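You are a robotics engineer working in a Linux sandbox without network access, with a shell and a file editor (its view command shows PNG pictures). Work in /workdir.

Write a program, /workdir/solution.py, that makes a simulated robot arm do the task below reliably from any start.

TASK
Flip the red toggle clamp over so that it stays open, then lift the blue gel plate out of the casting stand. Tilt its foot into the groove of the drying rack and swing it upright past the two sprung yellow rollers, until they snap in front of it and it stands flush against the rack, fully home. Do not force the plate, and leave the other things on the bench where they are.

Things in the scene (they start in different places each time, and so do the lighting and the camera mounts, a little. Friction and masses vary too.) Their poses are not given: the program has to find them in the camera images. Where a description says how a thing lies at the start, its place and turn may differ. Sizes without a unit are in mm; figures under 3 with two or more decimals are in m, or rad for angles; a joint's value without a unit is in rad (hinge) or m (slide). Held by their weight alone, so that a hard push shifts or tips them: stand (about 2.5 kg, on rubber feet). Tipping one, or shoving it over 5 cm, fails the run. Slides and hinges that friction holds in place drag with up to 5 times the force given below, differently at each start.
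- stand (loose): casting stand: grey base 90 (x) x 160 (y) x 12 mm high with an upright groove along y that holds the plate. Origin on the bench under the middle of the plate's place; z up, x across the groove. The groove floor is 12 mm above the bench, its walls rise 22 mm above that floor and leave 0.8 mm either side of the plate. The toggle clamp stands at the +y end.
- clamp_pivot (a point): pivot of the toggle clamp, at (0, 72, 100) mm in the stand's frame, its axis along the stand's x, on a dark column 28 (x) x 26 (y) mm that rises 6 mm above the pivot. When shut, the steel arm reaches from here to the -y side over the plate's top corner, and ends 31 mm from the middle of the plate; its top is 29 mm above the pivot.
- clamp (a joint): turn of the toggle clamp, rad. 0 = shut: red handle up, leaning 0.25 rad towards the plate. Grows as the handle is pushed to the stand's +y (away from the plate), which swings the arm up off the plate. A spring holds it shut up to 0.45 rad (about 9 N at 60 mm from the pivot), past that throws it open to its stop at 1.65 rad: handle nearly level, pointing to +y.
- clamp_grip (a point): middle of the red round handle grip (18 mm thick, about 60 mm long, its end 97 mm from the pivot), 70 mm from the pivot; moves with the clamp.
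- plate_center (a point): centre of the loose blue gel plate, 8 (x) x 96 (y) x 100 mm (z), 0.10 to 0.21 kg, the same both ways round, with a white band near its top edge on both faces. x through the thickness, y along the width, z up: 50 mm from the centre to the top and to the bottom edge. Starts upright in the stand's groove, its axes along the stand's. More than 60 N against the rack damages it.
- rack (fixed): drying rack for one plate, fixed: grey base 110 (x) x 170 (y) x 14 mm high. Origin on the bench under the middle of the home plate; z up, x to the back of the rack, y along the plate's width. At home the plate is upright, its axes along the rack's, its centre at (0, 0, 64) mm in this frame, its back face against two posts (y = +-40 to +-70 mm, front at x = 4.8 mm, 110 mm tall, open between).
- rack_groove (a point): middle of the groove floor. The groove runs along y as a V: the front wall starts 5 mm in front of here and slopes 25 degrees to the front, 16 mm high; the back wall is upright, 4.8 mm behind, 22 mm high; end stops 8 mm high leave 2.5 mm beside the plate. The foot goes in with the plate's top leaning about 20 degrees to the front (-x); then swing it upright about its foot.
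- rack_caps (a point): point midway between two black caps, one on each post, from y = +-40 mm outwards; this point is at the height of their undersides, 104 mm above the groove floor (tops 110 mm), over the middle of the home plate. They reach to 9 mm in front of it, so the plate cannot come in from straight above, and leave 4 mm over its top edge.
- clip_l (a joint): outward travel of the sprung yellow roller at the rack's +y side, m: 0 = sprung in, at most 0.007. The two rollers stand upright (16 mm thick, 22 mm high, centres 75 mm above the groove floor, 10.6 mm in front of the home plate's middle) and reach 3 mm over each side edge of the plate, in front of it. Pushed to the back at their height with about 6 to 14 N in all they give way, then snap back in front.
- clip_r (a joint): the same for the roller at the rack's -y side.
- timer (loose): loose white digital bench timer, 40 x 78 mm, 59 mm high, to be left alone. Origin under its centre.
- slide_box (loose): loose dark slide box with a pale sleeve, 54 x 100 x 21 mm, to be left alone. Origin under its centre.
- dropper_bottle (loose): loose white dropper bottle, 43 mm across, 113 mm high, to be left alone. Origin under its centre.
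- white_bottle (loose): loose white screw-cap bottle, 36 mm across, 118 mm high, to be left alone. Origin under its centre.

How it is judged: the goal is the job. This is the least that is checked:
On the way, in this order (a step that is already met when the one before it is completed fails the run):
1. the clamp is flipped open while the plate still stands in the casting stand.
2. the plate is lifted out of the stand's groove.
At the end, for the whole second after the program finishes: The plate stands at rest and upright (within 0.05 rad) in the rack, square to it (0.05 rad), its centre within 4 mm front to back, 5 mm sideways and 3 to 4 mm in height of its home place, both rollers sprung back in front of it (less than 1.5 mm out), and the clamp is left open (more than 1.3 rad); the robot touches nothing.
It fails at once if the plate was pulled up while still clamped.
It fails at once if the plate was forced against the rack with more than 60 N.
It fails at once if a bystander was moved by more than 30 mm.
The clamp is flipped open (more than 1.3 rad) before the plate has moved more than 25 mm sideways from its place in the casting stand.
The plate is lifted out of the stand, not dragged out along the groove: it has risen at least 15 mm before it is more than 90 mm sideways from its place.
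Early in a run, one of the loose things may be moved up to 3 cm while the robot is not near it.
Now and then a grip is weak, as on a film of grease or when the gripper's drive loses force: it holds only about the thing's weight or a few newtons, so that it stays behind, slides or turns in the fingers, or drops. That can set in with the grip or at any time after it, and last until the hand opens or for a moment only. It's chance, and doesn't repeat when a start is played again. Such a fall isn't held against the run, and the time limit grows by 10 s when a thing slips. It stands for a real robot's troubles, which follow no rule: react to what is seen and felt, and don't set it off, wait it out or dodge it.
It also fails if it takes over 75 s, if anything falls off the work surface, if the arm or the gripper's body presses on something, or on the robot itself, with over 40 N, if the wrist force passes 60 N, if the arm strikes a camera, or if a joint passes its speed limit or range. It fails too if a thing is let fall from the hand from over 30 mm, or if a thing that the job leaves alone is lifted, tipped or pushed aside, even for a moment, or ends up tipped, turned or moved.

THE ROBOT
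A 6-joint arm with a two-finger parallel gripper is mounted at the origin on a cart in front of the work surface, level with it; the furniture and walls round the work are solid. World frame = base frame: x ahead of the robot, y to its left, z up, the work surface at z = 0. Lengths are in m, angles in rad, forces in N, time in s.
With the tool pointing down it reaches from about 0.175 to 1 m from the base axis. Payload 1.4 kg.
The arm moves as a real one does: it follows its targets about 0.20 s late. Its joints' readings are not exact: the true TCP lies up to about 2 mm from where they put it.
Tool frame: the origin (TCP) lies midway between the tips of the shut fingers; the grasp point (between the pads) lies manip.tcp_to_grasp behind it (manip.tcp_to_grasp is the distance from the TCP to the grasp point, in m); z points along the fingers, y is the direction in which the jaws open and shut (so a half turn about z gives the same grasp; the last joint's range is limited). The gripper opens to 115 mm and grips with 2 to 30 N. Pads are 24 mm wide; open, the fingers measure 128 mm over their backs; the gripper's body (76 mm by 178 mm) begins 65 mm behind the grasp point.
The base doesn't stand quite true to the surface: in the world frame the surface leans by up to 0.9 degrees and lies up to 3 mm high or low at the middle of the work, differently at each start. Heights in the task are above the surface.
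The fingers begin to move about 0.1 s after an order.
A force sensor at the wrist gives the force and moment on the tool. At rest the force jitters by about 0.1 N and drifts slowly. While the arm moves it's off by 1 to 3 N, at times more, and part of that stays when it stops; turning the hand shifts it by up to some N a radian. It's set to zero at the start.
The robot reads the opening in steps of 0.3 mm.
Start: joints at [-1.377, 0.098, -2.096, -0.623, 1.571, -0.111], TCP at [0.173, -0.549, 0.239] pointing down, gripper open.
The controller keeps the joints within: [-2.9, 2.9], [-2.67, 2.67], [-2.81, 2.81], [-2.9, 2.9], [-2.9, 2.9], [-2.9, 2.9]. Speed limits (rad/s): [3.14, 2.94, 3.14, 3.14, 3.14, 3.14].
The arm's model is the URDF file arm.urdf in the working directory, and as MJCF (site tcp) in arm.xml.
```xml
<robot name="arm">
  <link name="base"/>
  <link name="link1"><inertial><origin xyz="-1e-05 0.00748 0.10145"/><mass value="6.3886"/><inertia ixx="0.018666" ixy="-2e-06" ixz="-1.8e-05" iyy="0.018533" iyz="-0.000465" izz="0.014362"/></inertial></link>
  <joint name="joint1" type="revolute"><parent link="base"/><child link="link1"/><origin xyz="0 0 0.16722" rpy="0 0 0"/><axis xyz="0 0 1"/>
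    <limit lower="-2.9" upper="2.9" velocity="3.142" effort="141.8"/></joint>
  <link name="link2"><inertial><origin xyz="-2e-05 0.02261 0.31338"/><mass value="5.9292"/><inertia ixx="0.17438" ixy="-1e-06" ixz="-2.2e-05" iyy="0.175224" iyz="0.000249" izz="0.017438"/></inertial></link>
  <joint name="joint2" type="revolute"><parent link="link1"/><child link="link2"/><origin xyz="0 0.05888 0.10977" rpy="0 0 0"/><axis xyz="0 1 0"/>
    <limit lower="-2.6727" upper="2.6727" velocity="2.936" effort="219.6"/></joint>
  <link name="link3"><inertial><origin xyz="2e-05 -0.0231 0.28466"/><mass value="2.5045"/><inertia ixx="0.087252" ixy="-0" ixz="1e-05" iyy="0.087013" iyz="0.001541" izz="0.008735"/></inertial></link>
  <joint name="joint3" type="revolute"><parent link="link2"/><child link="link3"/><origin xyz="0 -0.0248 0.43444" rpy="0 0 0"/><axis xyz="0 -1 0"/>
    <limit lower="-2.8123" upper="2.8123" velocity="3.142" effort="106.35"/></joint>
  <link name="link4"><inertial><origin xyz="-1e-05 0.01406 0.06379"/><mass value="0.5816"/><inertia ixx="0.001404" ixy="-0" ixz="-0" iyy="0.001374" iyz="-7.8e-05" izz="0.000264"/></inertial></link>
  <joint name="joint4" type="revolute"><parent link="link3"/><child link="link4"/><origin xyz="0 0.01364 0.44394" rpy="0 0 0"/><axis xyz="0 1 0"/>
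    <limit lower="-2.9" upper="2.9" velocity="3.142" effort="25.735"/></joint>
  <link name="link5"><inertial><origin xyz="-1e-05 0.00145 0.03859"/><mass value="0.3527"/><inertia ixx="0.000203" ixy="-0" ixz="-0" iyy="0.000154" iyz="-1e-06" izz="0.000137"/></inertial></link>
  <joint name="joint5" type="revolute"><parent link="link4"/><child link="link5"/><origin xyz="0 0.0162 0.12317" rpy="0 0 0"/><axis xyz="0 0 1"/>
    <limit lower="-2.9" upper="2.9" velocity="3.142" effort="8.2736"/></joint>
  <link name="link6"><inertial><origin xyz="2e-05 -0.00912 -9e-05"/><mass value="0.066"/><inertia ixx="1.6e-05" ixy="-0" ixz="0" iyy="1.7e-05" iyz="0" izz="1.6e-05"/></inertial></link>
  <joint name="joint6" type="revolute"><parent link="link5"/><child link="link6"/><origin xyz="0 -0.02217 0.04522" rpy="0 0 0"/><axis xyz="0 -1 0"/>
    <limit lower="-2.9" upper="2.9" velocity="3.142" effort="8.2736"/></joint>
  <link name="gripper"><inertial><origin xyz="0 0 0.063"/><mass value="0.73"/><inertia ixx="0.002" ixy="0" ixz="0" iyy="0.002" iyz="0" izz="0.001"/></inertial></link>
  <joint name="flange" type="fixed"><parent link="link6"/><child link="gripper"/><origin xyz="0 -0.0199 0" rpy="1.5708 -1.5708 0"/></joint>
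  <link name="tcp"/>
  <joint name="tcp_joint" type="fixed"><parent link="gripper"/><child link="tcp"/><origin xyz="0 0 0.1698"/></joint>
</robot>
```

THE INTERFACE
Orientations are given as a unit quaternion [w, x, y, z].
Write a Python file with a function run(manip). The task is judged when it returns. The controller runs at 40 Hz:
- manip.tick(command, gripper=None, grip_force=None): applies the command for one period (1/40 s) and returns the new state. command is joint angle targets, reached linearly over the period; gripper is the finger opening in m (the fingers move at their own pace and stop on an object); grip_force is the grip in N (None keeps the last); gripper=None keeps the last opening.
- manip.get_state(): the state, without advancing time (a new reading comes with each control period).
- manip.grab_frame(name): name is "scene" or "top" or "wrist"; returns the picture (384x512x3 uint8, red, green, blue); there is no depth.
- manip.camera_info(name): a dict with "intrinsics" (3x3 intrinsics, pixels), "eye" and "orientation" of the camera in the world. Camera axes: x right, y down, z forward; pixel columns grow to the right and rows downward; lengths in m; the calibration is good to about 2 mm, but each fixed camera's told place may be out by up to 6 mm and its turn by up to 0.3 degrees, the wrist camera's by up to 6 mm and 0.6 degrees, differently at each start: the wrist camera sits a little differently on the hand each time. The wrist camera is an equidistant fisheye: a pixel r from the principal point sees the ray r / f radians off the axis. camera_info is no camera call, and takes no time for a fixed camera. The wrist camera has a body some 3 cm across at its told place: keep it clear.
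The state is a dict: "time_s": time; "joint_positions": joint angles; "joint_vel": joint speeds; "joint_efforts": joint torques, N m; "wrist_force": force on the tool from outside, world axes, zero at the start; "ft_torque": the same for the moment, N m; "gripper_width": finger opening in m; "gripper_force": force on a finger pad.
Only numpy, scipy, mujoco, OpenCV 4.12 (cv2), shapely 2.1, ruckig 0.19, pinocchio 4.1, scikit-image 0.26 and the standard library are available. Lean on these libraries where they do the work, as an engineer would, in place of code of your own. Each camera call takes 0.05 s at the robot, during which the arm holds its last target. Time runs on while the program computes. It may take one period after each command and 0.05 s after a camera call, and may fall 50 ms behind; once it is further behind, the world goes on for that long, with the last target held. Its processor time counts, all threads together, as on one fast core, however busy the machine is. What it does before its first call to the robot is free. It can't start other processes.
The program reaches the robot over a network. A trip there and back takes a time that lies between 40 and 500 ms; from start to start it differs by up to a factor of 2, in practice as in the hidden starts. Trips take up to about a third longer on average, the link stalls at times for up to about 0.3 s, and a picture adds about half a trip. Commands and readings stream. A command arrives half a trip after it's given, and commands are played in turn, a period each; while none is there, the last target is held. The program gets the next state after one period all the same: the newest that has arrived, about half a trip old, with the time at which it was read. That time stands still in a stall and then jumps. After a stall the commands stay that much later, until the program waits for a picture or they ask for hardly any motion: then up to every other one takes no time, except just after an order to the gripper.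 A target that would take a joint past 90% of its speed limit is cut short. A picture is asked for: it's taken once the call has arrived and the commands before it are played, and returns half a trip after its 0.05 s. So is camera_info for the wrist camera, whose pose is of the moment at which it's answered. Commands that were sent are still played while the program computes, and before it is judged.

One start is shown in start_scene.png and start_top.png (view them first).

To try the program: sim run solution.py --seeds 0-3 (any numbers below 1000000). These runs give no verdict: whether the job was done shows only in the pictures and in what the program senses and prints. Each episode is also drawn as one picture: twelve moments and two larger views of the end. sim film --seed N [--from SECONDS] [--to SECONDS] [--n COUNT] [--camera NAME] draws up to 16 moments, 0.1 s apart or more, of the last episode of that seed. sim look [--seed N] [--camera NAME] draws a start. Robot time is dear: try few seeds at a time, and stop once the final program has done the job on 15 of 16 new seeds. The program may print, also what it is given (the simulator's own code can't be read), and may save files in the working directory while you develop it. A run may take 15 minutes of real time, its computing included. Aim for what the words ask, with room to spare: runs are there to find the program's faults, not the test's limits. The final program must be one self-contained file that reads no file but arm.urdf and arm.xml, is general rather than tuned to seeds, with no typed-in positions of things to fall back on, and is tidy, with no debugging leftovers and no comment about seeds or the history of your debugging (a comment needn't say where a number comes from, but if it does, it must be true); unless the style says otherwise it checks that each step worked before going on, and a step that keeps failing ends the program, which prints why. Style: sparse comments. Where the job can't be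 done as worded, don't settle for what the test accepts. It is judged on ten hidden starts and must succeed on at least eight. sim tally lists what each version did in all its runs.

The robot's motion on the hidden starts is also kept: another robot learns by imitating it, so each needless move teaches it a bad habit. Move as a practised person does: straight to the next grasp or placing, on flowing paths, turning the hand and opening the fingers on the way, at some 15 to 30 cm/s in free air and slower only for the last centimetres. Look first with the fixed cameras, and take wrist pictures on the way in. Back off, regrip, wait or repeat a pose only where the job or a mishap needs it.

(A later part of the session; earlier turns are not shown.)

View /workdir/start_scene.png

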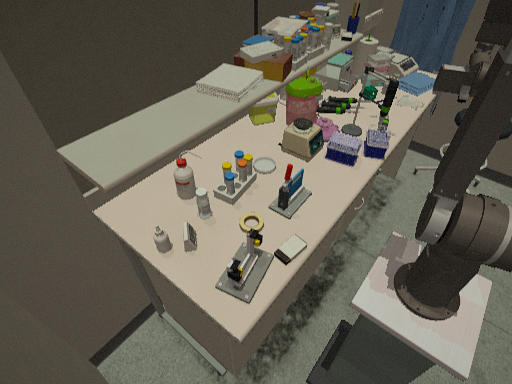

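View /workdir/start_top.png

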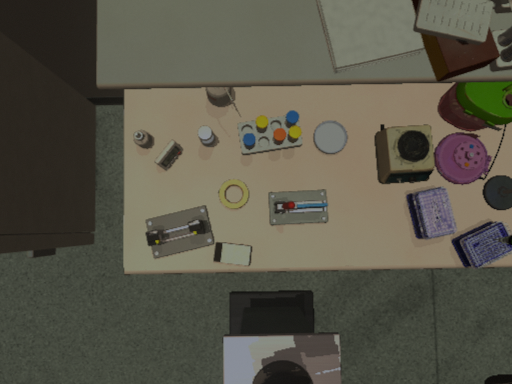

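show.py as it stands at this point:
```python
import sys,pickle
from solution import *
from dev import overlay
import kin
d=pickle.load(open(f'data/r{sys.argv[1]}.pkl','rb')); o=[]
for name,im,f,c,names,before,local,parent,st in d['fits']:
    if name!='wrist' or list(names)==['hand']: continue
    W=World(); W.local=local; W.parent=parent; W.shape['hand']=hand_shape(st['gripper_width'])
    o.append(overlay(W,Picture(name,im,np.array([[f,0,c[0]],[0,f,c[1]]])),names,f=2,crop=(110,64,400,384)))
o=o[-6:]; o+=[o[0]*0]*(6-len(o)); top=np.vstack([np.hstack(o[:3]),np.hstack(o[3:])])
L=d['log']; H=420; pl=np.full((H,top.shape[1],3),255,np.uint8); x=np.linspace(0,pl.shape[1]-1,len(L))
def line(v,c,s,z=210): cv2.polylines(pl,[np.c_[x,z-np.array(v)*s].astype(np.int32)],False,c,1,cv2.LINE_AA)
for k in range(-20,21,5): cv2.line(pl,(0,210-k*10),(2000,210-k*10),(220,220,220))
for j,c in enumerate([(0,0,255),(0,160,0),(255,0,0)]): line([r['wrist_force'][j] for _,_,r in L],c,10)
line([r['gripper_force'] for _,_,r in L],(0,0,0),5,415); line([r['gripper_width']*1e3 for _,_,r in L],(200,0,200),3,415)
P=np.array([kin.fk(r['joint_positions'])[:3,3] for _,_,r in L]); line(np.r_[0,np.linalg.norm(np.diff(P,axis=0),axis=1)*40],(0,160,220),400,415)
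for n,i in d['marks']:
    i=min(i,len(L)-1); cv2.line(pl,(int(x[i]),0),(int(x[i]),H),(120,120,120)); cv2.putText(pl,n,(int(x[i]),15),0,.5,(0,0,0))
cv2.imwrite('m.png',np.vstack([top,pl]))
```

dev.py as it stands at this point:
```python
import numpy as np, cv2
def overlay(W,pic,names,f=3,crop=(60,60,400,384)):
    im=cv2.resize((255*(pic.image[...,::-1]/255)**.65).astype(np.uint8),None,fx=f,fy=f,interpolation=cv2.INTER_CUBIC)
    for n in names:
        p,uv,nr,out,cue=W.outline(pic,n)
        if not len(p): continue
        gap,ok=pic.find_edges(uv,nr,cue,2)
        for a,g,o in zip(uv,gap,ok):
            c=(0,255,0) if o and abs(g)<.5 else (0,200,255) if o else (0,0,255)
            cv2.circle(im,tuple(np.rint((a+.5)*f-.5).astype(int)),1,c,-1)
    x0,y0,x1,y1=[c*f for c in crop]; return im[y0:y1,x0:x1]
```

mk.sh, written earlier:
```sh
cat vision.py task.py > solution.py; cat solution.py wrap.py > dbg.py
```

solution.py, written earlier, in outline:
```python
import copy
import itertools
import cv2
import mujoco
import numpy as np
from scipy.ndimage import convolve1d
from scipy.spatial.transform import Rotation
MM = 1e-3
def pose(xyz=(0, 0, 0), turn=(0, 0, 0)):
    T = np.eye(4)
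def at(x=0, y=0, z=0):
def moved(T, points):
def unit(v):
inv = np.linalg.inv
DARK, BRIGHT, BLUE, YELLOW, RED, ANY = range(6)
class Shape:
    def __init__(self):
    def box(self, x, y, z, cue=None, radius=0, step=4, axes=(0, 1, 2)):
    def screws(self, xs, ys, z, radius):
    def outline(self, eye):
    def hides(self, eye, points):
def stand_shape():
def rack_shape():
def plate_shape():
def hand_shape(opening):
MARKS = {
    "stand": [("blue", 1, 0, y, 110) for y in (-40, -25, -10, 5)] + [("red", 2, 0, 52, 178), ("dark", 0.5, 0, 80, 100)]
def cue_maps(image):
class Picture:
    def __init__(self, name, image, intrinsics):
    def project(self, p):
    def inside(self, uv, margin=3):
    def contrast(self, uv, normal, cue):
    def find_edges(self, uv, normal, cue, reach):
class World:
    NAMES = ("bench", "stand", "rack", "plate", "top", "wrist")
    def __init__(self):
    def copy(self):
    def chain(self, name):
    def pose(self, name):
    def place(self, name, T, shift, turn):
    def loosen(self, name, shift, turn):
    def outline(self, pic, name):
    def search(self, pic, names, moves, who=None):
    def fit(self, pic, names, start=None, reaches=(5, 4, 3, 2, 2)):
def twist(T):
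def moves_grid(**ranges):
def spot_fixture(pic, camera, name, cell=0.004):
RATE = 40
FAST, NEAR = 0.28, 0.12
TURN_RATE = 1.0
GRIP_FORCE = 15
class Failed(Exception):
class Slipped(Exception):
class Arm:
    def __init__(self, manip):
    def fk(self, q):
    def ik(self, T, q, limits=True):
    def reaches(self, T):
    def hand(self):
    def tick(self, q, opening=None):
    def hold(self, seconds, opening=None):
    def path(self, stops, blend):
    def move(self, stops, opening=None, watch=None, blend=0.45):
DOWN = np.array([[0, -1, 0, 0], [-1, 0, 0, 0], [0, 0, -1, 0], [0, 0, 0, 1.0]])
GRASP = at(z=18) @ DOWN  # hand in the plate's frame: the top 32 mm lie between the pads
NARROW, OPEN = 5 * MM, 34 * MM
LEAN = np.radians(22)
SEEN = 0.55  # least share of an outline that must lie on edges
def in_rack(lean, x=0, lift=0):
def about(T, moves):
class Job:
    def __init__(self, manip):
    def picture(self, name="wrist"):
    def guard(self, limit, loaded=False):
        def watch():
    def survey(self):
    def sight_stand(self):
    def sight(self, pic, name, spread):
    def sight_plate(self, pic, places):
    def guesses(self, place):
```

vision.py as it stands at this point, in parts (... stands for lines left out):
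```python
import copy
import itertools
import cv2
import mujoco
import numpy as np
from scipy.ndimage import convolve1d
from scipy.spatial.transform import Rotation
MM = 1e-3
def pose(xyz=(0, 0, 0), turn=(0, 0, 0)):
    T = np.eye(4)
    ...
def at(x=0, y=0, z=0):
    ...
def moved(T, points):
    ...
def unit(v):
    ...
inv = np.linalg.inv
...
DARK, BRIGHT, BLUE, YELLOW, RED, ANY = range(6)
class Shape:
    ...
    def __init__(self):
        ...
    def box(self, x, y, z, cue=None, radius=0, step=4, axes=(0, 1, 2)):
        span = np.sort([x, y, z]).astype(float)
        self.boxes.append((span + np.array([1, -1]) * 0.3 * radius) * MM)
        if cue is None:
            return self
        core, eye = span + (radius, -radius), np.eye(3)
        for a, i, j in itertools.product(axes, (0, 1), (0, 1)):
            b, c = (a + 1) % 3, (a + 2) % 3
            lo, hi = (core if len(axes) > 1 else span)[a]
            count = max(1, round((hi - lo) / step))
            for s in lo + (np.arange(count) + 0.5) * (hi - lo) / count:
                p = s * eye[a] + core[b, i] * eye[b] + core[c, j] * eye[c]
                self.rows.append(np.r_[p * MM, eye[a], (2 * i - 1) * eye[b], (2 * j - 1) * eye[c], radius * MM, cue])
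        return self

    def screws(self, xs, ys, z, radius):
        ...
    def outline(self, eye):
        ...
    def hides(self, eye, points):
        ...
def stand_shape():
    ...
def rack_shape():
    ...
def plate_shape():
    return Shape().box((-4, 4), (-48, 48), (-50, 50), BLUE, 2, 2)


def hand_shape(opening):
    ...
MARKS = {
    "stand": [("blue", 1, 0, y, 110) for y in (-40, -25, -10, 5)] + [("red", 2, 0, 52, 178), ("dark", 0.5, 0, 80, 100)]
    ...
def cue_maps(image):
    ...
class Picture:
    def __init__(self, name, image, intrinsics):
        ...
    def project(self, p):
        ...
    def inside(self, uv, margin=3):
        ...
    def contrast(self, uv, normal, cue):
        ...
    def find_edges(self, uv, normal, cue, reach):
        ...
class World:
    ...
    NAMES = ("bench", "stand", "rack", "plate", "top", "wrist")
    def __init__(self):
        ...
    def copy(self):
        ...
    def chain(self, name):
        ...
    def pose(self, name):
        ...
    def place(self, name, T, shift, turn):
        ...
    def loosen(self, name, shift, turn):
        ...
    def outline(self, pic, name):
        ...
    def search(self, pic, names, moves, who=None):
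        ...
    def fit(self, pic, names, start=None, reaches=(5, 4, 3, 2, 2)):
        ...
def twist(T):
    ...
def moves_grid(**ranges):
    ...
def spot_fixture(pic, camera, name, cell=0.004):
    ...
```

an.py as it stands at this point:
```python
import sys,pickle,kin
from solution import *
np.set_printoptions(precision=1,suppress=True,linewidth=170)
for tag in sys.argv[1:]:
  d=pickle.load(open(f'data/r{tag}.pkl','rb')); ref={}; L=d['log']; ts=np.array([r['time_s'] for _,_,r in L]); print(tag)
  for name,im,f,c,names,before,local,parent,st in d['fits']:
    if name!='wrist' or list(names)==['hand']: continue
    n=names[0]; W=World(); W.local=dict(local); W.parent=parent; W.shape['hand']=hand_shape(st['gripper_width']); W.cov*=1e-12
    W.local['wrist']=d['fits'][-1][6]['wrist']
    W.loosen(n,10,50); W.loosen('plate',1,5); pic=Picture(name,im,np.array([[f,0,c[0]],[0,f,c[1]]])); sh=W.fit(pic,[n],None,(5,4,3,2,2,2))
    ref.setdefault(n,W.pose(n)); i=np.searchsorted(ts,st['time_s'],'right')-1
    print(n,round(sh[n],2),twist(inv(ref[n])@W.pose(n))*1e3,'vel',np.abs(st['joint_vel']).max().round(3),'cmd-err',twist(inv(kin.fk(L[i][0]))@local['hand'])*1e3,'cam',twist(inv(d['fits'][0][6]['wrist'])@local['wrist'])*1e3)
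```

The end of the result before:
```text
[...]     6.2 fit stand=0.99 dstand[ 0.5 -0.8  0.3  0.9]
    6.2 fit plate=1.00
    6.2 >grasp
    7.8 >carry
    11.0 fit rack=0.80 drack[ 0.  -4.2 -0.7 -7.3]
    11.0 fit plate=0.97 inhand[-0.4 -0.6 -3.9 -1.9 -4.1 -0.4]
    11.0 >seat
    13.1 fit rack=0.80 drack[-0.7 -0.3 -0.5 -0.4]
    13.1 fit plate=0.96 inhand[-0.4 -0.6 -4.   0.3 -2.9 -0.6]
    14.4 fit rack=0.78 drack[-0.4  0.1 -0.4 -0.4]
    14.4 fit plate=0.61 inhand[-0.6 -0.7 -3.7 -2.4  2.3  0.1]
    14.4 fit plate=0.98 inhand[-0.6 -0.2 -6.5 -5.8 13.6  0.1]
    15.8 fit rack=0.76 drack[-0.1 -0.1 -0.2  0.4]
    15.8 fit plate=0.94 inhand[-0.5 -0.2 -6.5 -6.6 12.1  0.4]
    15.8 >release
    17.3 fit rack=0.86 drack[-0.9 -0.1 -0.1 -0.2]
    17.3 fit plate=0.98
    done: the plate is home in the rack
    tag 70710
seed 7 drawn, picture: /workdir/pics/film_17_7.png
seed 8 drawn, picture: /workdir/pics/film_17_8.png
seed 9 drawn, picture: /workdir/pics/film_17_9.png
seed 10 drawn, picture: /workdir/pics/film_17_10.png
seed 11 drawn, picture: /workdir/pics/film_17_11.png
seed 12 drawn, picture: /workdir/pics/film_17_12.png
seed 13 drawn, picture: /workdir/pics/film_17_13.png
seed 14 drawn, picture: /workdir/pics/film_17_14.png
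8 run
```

```bash
cd /workdir; python show.py 70710; python - <<'E'
import pickle,kin,numpy as np
np.set_printoptions(precision=1,suppress=True,linewidth=170)
d=pickle.load(open('data/r70710.pkl','rb')); L=d['log']; m=dict(d['marks'])
for q,g,r in L[m['seat']:m['release']:3]: print(round(r['time_s'],2),kin.fk(q)[:3,3]*1e3,kin.fk(r['joint_positions'])[:3,3]*1e3,r['wrist_force'],round(r['gripper_width']*1e3,1),round(r['gripper_force'],1))
E
```

View /workdir/m.png

```text
11.28 [413.7 242.7 119.4] [414.3 242.9 121.4] [ 0.1  0.2 -2. ] 7.9 15.0
11.36 [414.8 242.6 118.5] [414.1 242.9 120.8] [ 0.1 -0.  -1.9] 7.9 15.0
11.43 [418.5 242.3 115.8] [413.9 242.9 120.3] [ 0.1  0.3 -2.1] 7.9 15.0
11.52 [423.3 241.9 112.3] [413.8 242.8 119.8] [-0.   0.1 -1.8] 7.9 15.0
11.58 [427.8 241.6 108.6] [414.1 242.8 119. ] [ 0.1  0.3 -1.9] 7.9 15.0
11.66 [430.8 241.6 104.7] [416.2 242.8 117.4] [-0.2  0.4 -1.7] 7.9 15.0
11.73 [432.7 241.7 100.6] [420.1 242.7 114.7] [-0.1 -0.  -1.6] 7.9 15.0
11.81 [434.4 241.9  96.5] [424.4 242.3 111.2] [ 0.6  0.  -1.7] 7.9 15.0
11.87 [435.9 242.1  92.9] [427.2 242.1 108.2] [ 0.2  0.9 -2. ] 7.9 15.0
11.97 [437.  242.3  90.4] [430.7 241.8 103. ] [ 0.6  0.2 -2. ] 7.9 15.0
12.03 [437.9 242.4  88.3] [432.4 241.8  99.5] [-0.   0.2 -1.8] 7.9 15.0
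12.11 [438.7 242.5  86.2] [434.  241.9  95.7] [ 0.1  0.1 -2. ] 7.9 15.0
12.19 [439.6 242.6  84.1] [435.6 242.   92.3] [ 0.2  0.4 -2.3] 7.9 15.0
12.26 [440.7 242.7  82.5] [436.6 242.2  90.2] [ 0.2  0.6 -2. ] 7.9 15.0
12.34 [442.8 243.   82.2] [437.8 242.4  88. ] [-0.   0.4 -1.8] 7.9 15.0
12.41 [445.6 243.3  83. ] [438.7 242.5  86.2] [-0.1 -0.  -1.8] 7.9 15.0
12.48 [448.5 243.7  83.7] [439.4 242.6  83.8] [-0.2  0.2 -1.9] 7.9 15.0
12.57 [451.4 244.   84.3] [441.7 242.8  83. ] [-10.7  -4.9  22.1] 7.9 15.0
12.63 [453.  244.2  84.8] [444.3 243.1  83.6] [-15.2  -7.   27.6] 8.1 15.1
12.71 [452.4 244.1  85. ] [446.9 243.5  84.3] [-14.   -6.9  24.6] 8.1 15.1
12.79 [448.1 243.6  85.4] [449.8 243.6  85. ] [-12.   -8.3  15.7] 8.1 15.2
12.86 [444.8 243.2  85.7] [451.6 243.5  85.4] [-4.8 -5.5  0.7] 8.1 15.1
12.93 [444.5 243.2  85.7] [452.5 243.6  86.5] [-3.3 -2.8 -7.3] 8.1 15.3
13.01 [444.5 243.2  85.7] [452.4 243.6  88.3] [-2.4 -1.8 -5.7] 8.7 15.6
13.08 [444.5 243.2  85.7] [449.2 243.3  87.2] [-5.1 -1.1  1.8] 8.4 15.3
13.41 [444.5 243.2  85.6] [444.3 242.5  84.8] [-4.2 -1.5 -5.1] 7.9 15.0
13.48 [444.5 243.1  84.5] [444.2 242.7  85.2] [-4.4 -1.8 -5.2] 7.9 15.0
13.56 [445.5 243.2  83.2] [444.2 242.7  85.4] [-4.6 -2.1 -5.3] 8.1 15.0
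13.63 [448.  243.5  83.4] [444.2 242.8  85.4] [-4.9 -2.2 -3.3] 8.1 15.0
13.71 [450.9 243.8  84. ] [444.  242.8  84.5] [-3.3 -3.  -1.6] 7.9 15.0
13.78 [453.9 244.2  84.4] [445.1 243.   83.9] [-11.5  -7.5  15.3] 7.9 15.0
13.85 [456.1 244.4  84.9] [447.  243.2  84.3] [-12.8 -10.   20.9] 8.1 15.1
13.93 [456.5 244.5  85.1] [450.  243.6  84.9] [-13.1 -11.   20.8] 8.1 15.3
14.02 [453.5 244.1  85.7] [453.1 243.7  85.4] [-10.7 -11.3  13.7] 8.1 15.3
14.07 [449.4 243.6  86.5] [454.6 243.8  85.7] [-7.9 -9.   6.4] 8.1 15.2
14.17 [448.5 243.5  86.7] [456.3 244.   86.5] [-3.3 -5.8 -7.7] 8.1 15.2
14.22 [448.5 243.5  86.7] [456.8 244.1  88.1] [-2.2 -3.8 -7.7] 8.4 15.5
14.31 [448.5 243.5  86.7] [455.  243.9  88.9] [-1.5 -4.6  0.1] 8.7 15.7
14.62 [448.5 243.5  86.7] [448.9 243.5  86.5] [-2.4 -2.  -5.4] 8.1 14.8
14.7 [448.7 243.4  86.3] [448.7 243.4  86.7] [-2.6 -2.  -5. ] 8.1 14.8
14.78 [450.2 243.5  86. ] [448.7 243.5  86.8] [-2.4 -2.  -5.6] 8.1 14.8
14.85 [453.  243.8  86.4] [448.6 243.5  86.8] [-2.4 -2.6 -4.8] 8.1 14.8
14.92 [455.9 244.1  86.7] [448.5 243.6  86.4] [-3.2 -4.1  2.3] 8.1 14.8
15.0 [458.8 244.5  87. ] [448.6 243.6  84.8] [-5.  -4.4  4.9] 7.9 15.0
15.07 [461.1 244.8  87.1] [450.8 243.5  85.1] [-5.2 -7.8  6.8] 7.9 15.0
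15.15 [462.5 245.   87.2] [453.4 243.7  85.5] [-5.8 -7.4  5.1] 7.9 15.0
15.23 [463.7 245.1  87.2] [456.3 244.1  85.9] [-4.8 -5.4 -0.6] 7.9 15.0
15.29 [464.8 245.2  87.2] [458.2 244.3  86.1] [-3.5 -4.8 -4. ] 7.9 15.0
15.38 [465.9 245.4  87.2] [460.5 244.7  86.5] [-2.5 -3.9 -4.9] 8.1 15.0
15.45 [466.6 245.5  87.1] [462.2 245.2  86.8] [-1.  -1.7 -4.2] 8.1 15.1
15.53 [466.8 245.5  87.1] [463.8 245.5  87. ] [ 0.9 -2.  -4. ] 8.1 15.2
15.6 [466.8 245.5  87.1] [465.2 245.8  87.2] [ 0.7 -1.5 -4.2] 8.1 15.2
15.68 [466.8 245.5  87.1] [466.2 245.8  87.3] [-1.1 -2.4 -2.8] 8.1 15.2
15.75 [466.8 245.5  87.1] [466.5 246.   87.3] [-2.5 -1.9 -1.8] 8.1 15.2
```

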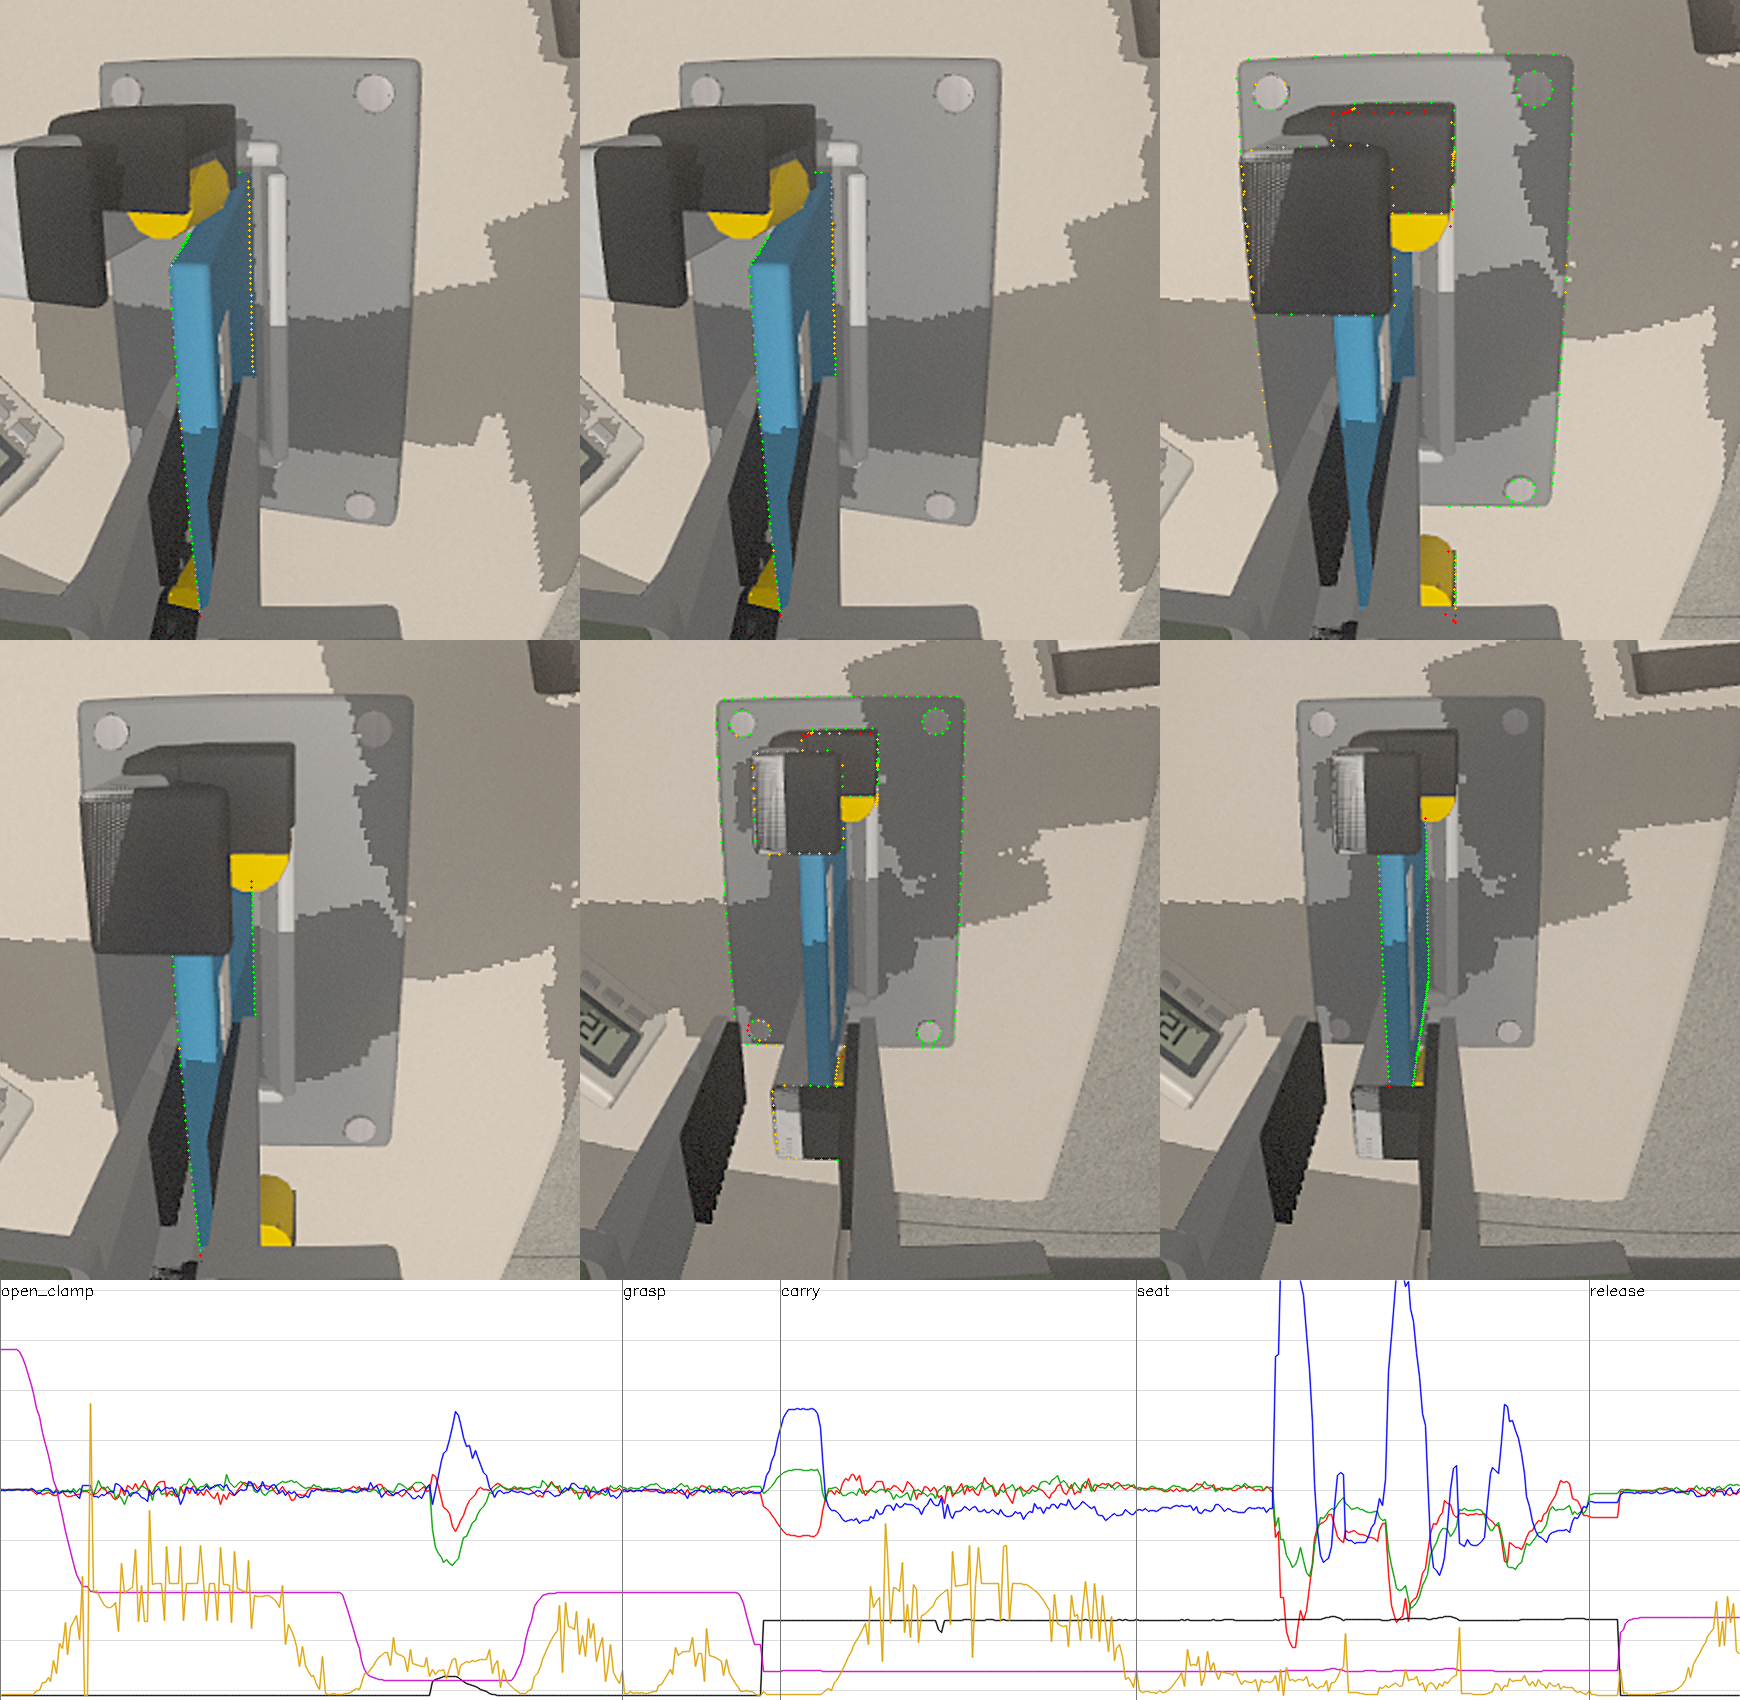

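```bash
cd /workdir; python - <<'E'
s=open('vision.py').read()
s=s.replace("count = max(1, round((hi - lo) / step))","count = max(1, round((hi - lo) / np.broadcast_to(step, 3)[a]))")
s=s.replace("(-50, 50), BLUE, 2, 2)","(-50, 50), BLUE, 2, (0.4, 2, 2))")
open('vision.py','w').write(s)
E
sh mk.sh; cat > an4.py <<'E'
import sys,pickle,kin,glob
from solution import *
from dev import overlay
np.set_printoptions(precision=1,suppress=True,linewidth=190)
o=[]
for tag in '18511 10574 31027 2229 46998 37596 15017 70710'.split():
  d=pickle.load(open(f'data/r{tag}.pkl','rb'))
  g=np.array([r['gripper_force'] for _,_,r in d['log']]); m=dict(d['marks'])
  name,im,f,c,names,before,local,parent,st=[x for x in d['fits'] if x[7]['plate']=='hand' and list(x[4])==['plate']][0]
  pic=Picture(name,im,np.array([[f,0,c[0]],[0,f,c[1]]])); out=[]
  for sig,nm in ((((.2,1.5,1.5),(12,3,3)),['plate']),(((.2,4,8),(40,3,3)),['plate']),(((.08,4,8),(40,1.5,1.5)),['plate','hand']),(((.08,4,8),(12,1.5,1.5)),['plate','hand'])):
    W=World(); W.local=dict(before[0]); W.parent=dict(before[1]); W.cov=before[2].copy(); W.shape['hand']=hand_shape(st['gripper_width'])
    W.place('plate',inv(GRASP),*sig); sh=W.fit(pic,nm,None,(6,5,4,3,2,2)); out.append((twist(GRASP@W.local['plate'])*1e3)[:5])
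  print(tag,g[m['carry']:m['release']].min().round(1),*out,np.sqrt(np.diag(W.cov)[W.index['plate']])*1e3)
  o.append(overlay(W,pic,nm,f=3,crop=(160,130,290,384)))
cv2.imwrite('m.png',np.vstack([np.hstack(o[:4]),np.hstack(o[4:])]))
E
python an4.py
```

View /workdir/m.png

```text
18511 14.8 [-0.1 -0.  -1.3 -1.6 -2.5] [ 0.   0.1 -2.1 -3.1 -1.5] [ 0.   0.1 -2.1 -3.4 -0.6] [ 0.   0.1 -2.1 -2.8 -0.6] [0.1 0.2 0.6 4.2 1.3 1.4]
10574 14.9 [-0.1 -0.3 -1.4  0.5 -2.2] [ 0.  -0.2 -2.2 -0.3 -1.3] [ 0.  -0.2 -2.2 -0.4 -0.5] [ 0.  -0.2 -2.2 -0.3 -0.5] [0.1 0.2 0.6 4.2 1.3 1.4]
31027 14.9 [-0.1 -0.1 -1.6 -2.4 -3.5] [ 0.   0.2 -2.9 -4.6 -2. ] [ 0.   0.2 -3.  -4.9 -0.7] [ 0.   0.2 -3.  -4.2 -0.7] [0.1 0.3 0.7 4.4 1.3 1.4]
2229 14.9 [-0.  -0.3 -0.5 -0.3 -1.3] [ 0.  -0.3 -0.9 -0.9 -1. ] [ 0.  -0.3 -0.9 -1.  -0.4] [ 0.  -0.2 -0.9 -0.8 -0.4] [0.1 0.3 0.7 4.3 1.3 1.4]
46998 15.0 [-0.1 -0.7 -1.1  1.4  0.5] [-0.1 -0.6 -1.8  0.9  1.2] [-0.  -0.6 -1.9  1.3  0.5] [-0.  -0.6 -1.9  1.   0.5] [0.1 0.3 0.7 4.6 1.3 1.4]
37596 14.9 [-0.1 -0.1 -0.7 -3.2 -0.8] [-0.  -0.  -1.2 -4.6 -0.2] [ 0.  -0.  -1.2 -4.6 -0.2] [ 0.  -0.  -1.2 -4.  -0.2] [0.1 0.2 0.7 4.1 1.3 1.4]
15017 14.9 [-0.1  0.  -0.8 -6.5 -1.2] [ 0.   0.2 -1.6 -8.9 -0.3] [ 0.   0.2 -1.6 -8.7 -0.1] [-0.   0.2 -1.6 -7.3 -0.2] [0.1 0.3 0.7 4.5 1.3 1.4]
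70710 12.5 [-0.4 -0.8 -3.9 -4.4 -3.9] [ -0.   -0.   -7.5 -10.5  -0.1] [ -0.    0.   -7.7 -10.6  -0. ] [-0.   0.  -7.6 -9.3 -0.1] [0.1 0.3 0.8 4.6 1.3 1.4]
```

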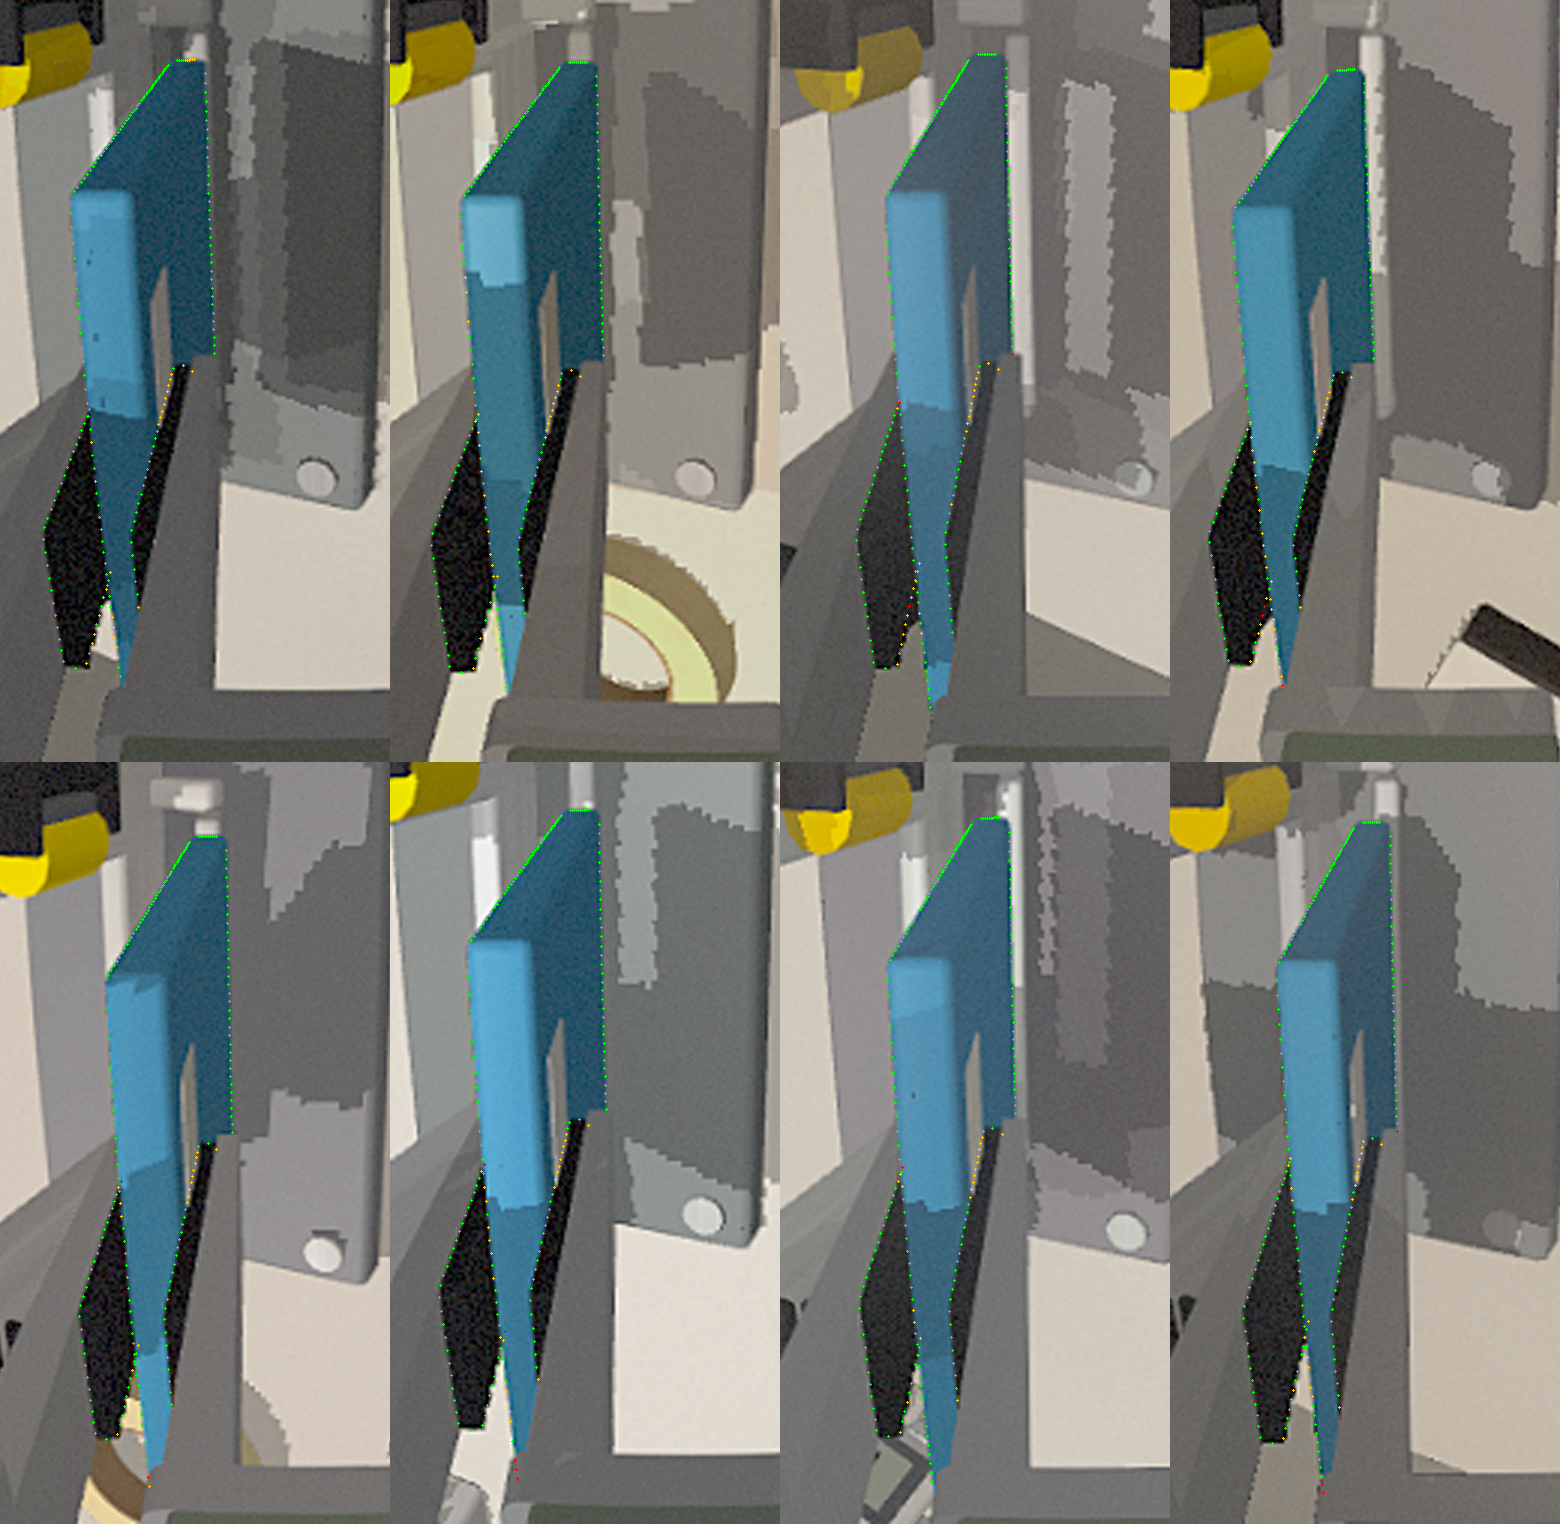

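```bash
cd /workdir; cat > pf.py <<'E'
import sys,pickle,numpy as np,cv2
rows=[]
for tag in sys.argv[1:]:
  d=pickle.load(open(f'data/r{tag}.pkl','rb')); L=d['log']; pl=np.full((200,1600,3),255,np.uint8); x=np.arange(len(L))*min(2.6,1600/len(L))
  for k in range(-10,16,5): cv2.line(pl,(0,120-k*7),(2000,120-k*7),(220,220,220))
  for j,c in enumerate([(0,0,255),(0,160,0),(255,0,0)]): cv2.polylines(pl,[np.c_[x,120-np.array([r['wrist_force'][j] for _,_,r in L])*7].astype(np.int32)],False,c,1,cv2.LINE_AA)
  cv2.polylines(pl,[np.c_[x,198-np.array([r['gripper_force'] for _,_,r in L])*2].astype(np.int32)],False,0,1,cv2.LINE_AA)
  for n,i in d['marks']: i=min(i,len(L)-1); cv2.line(pl,(int(x[i]),0),(int(x[i]),200),(120,120,120)); cv2.putText(pl,n+' '+tag,(int(x[i]),15),0,.4,(0,0,0))
  rows.append(pl)
cv2.imwrite('m.png',np.vstack(rows))
E
python pf.py 18511 10574 31027 2229 46998 37596 15017
```

View /workdir/m.png

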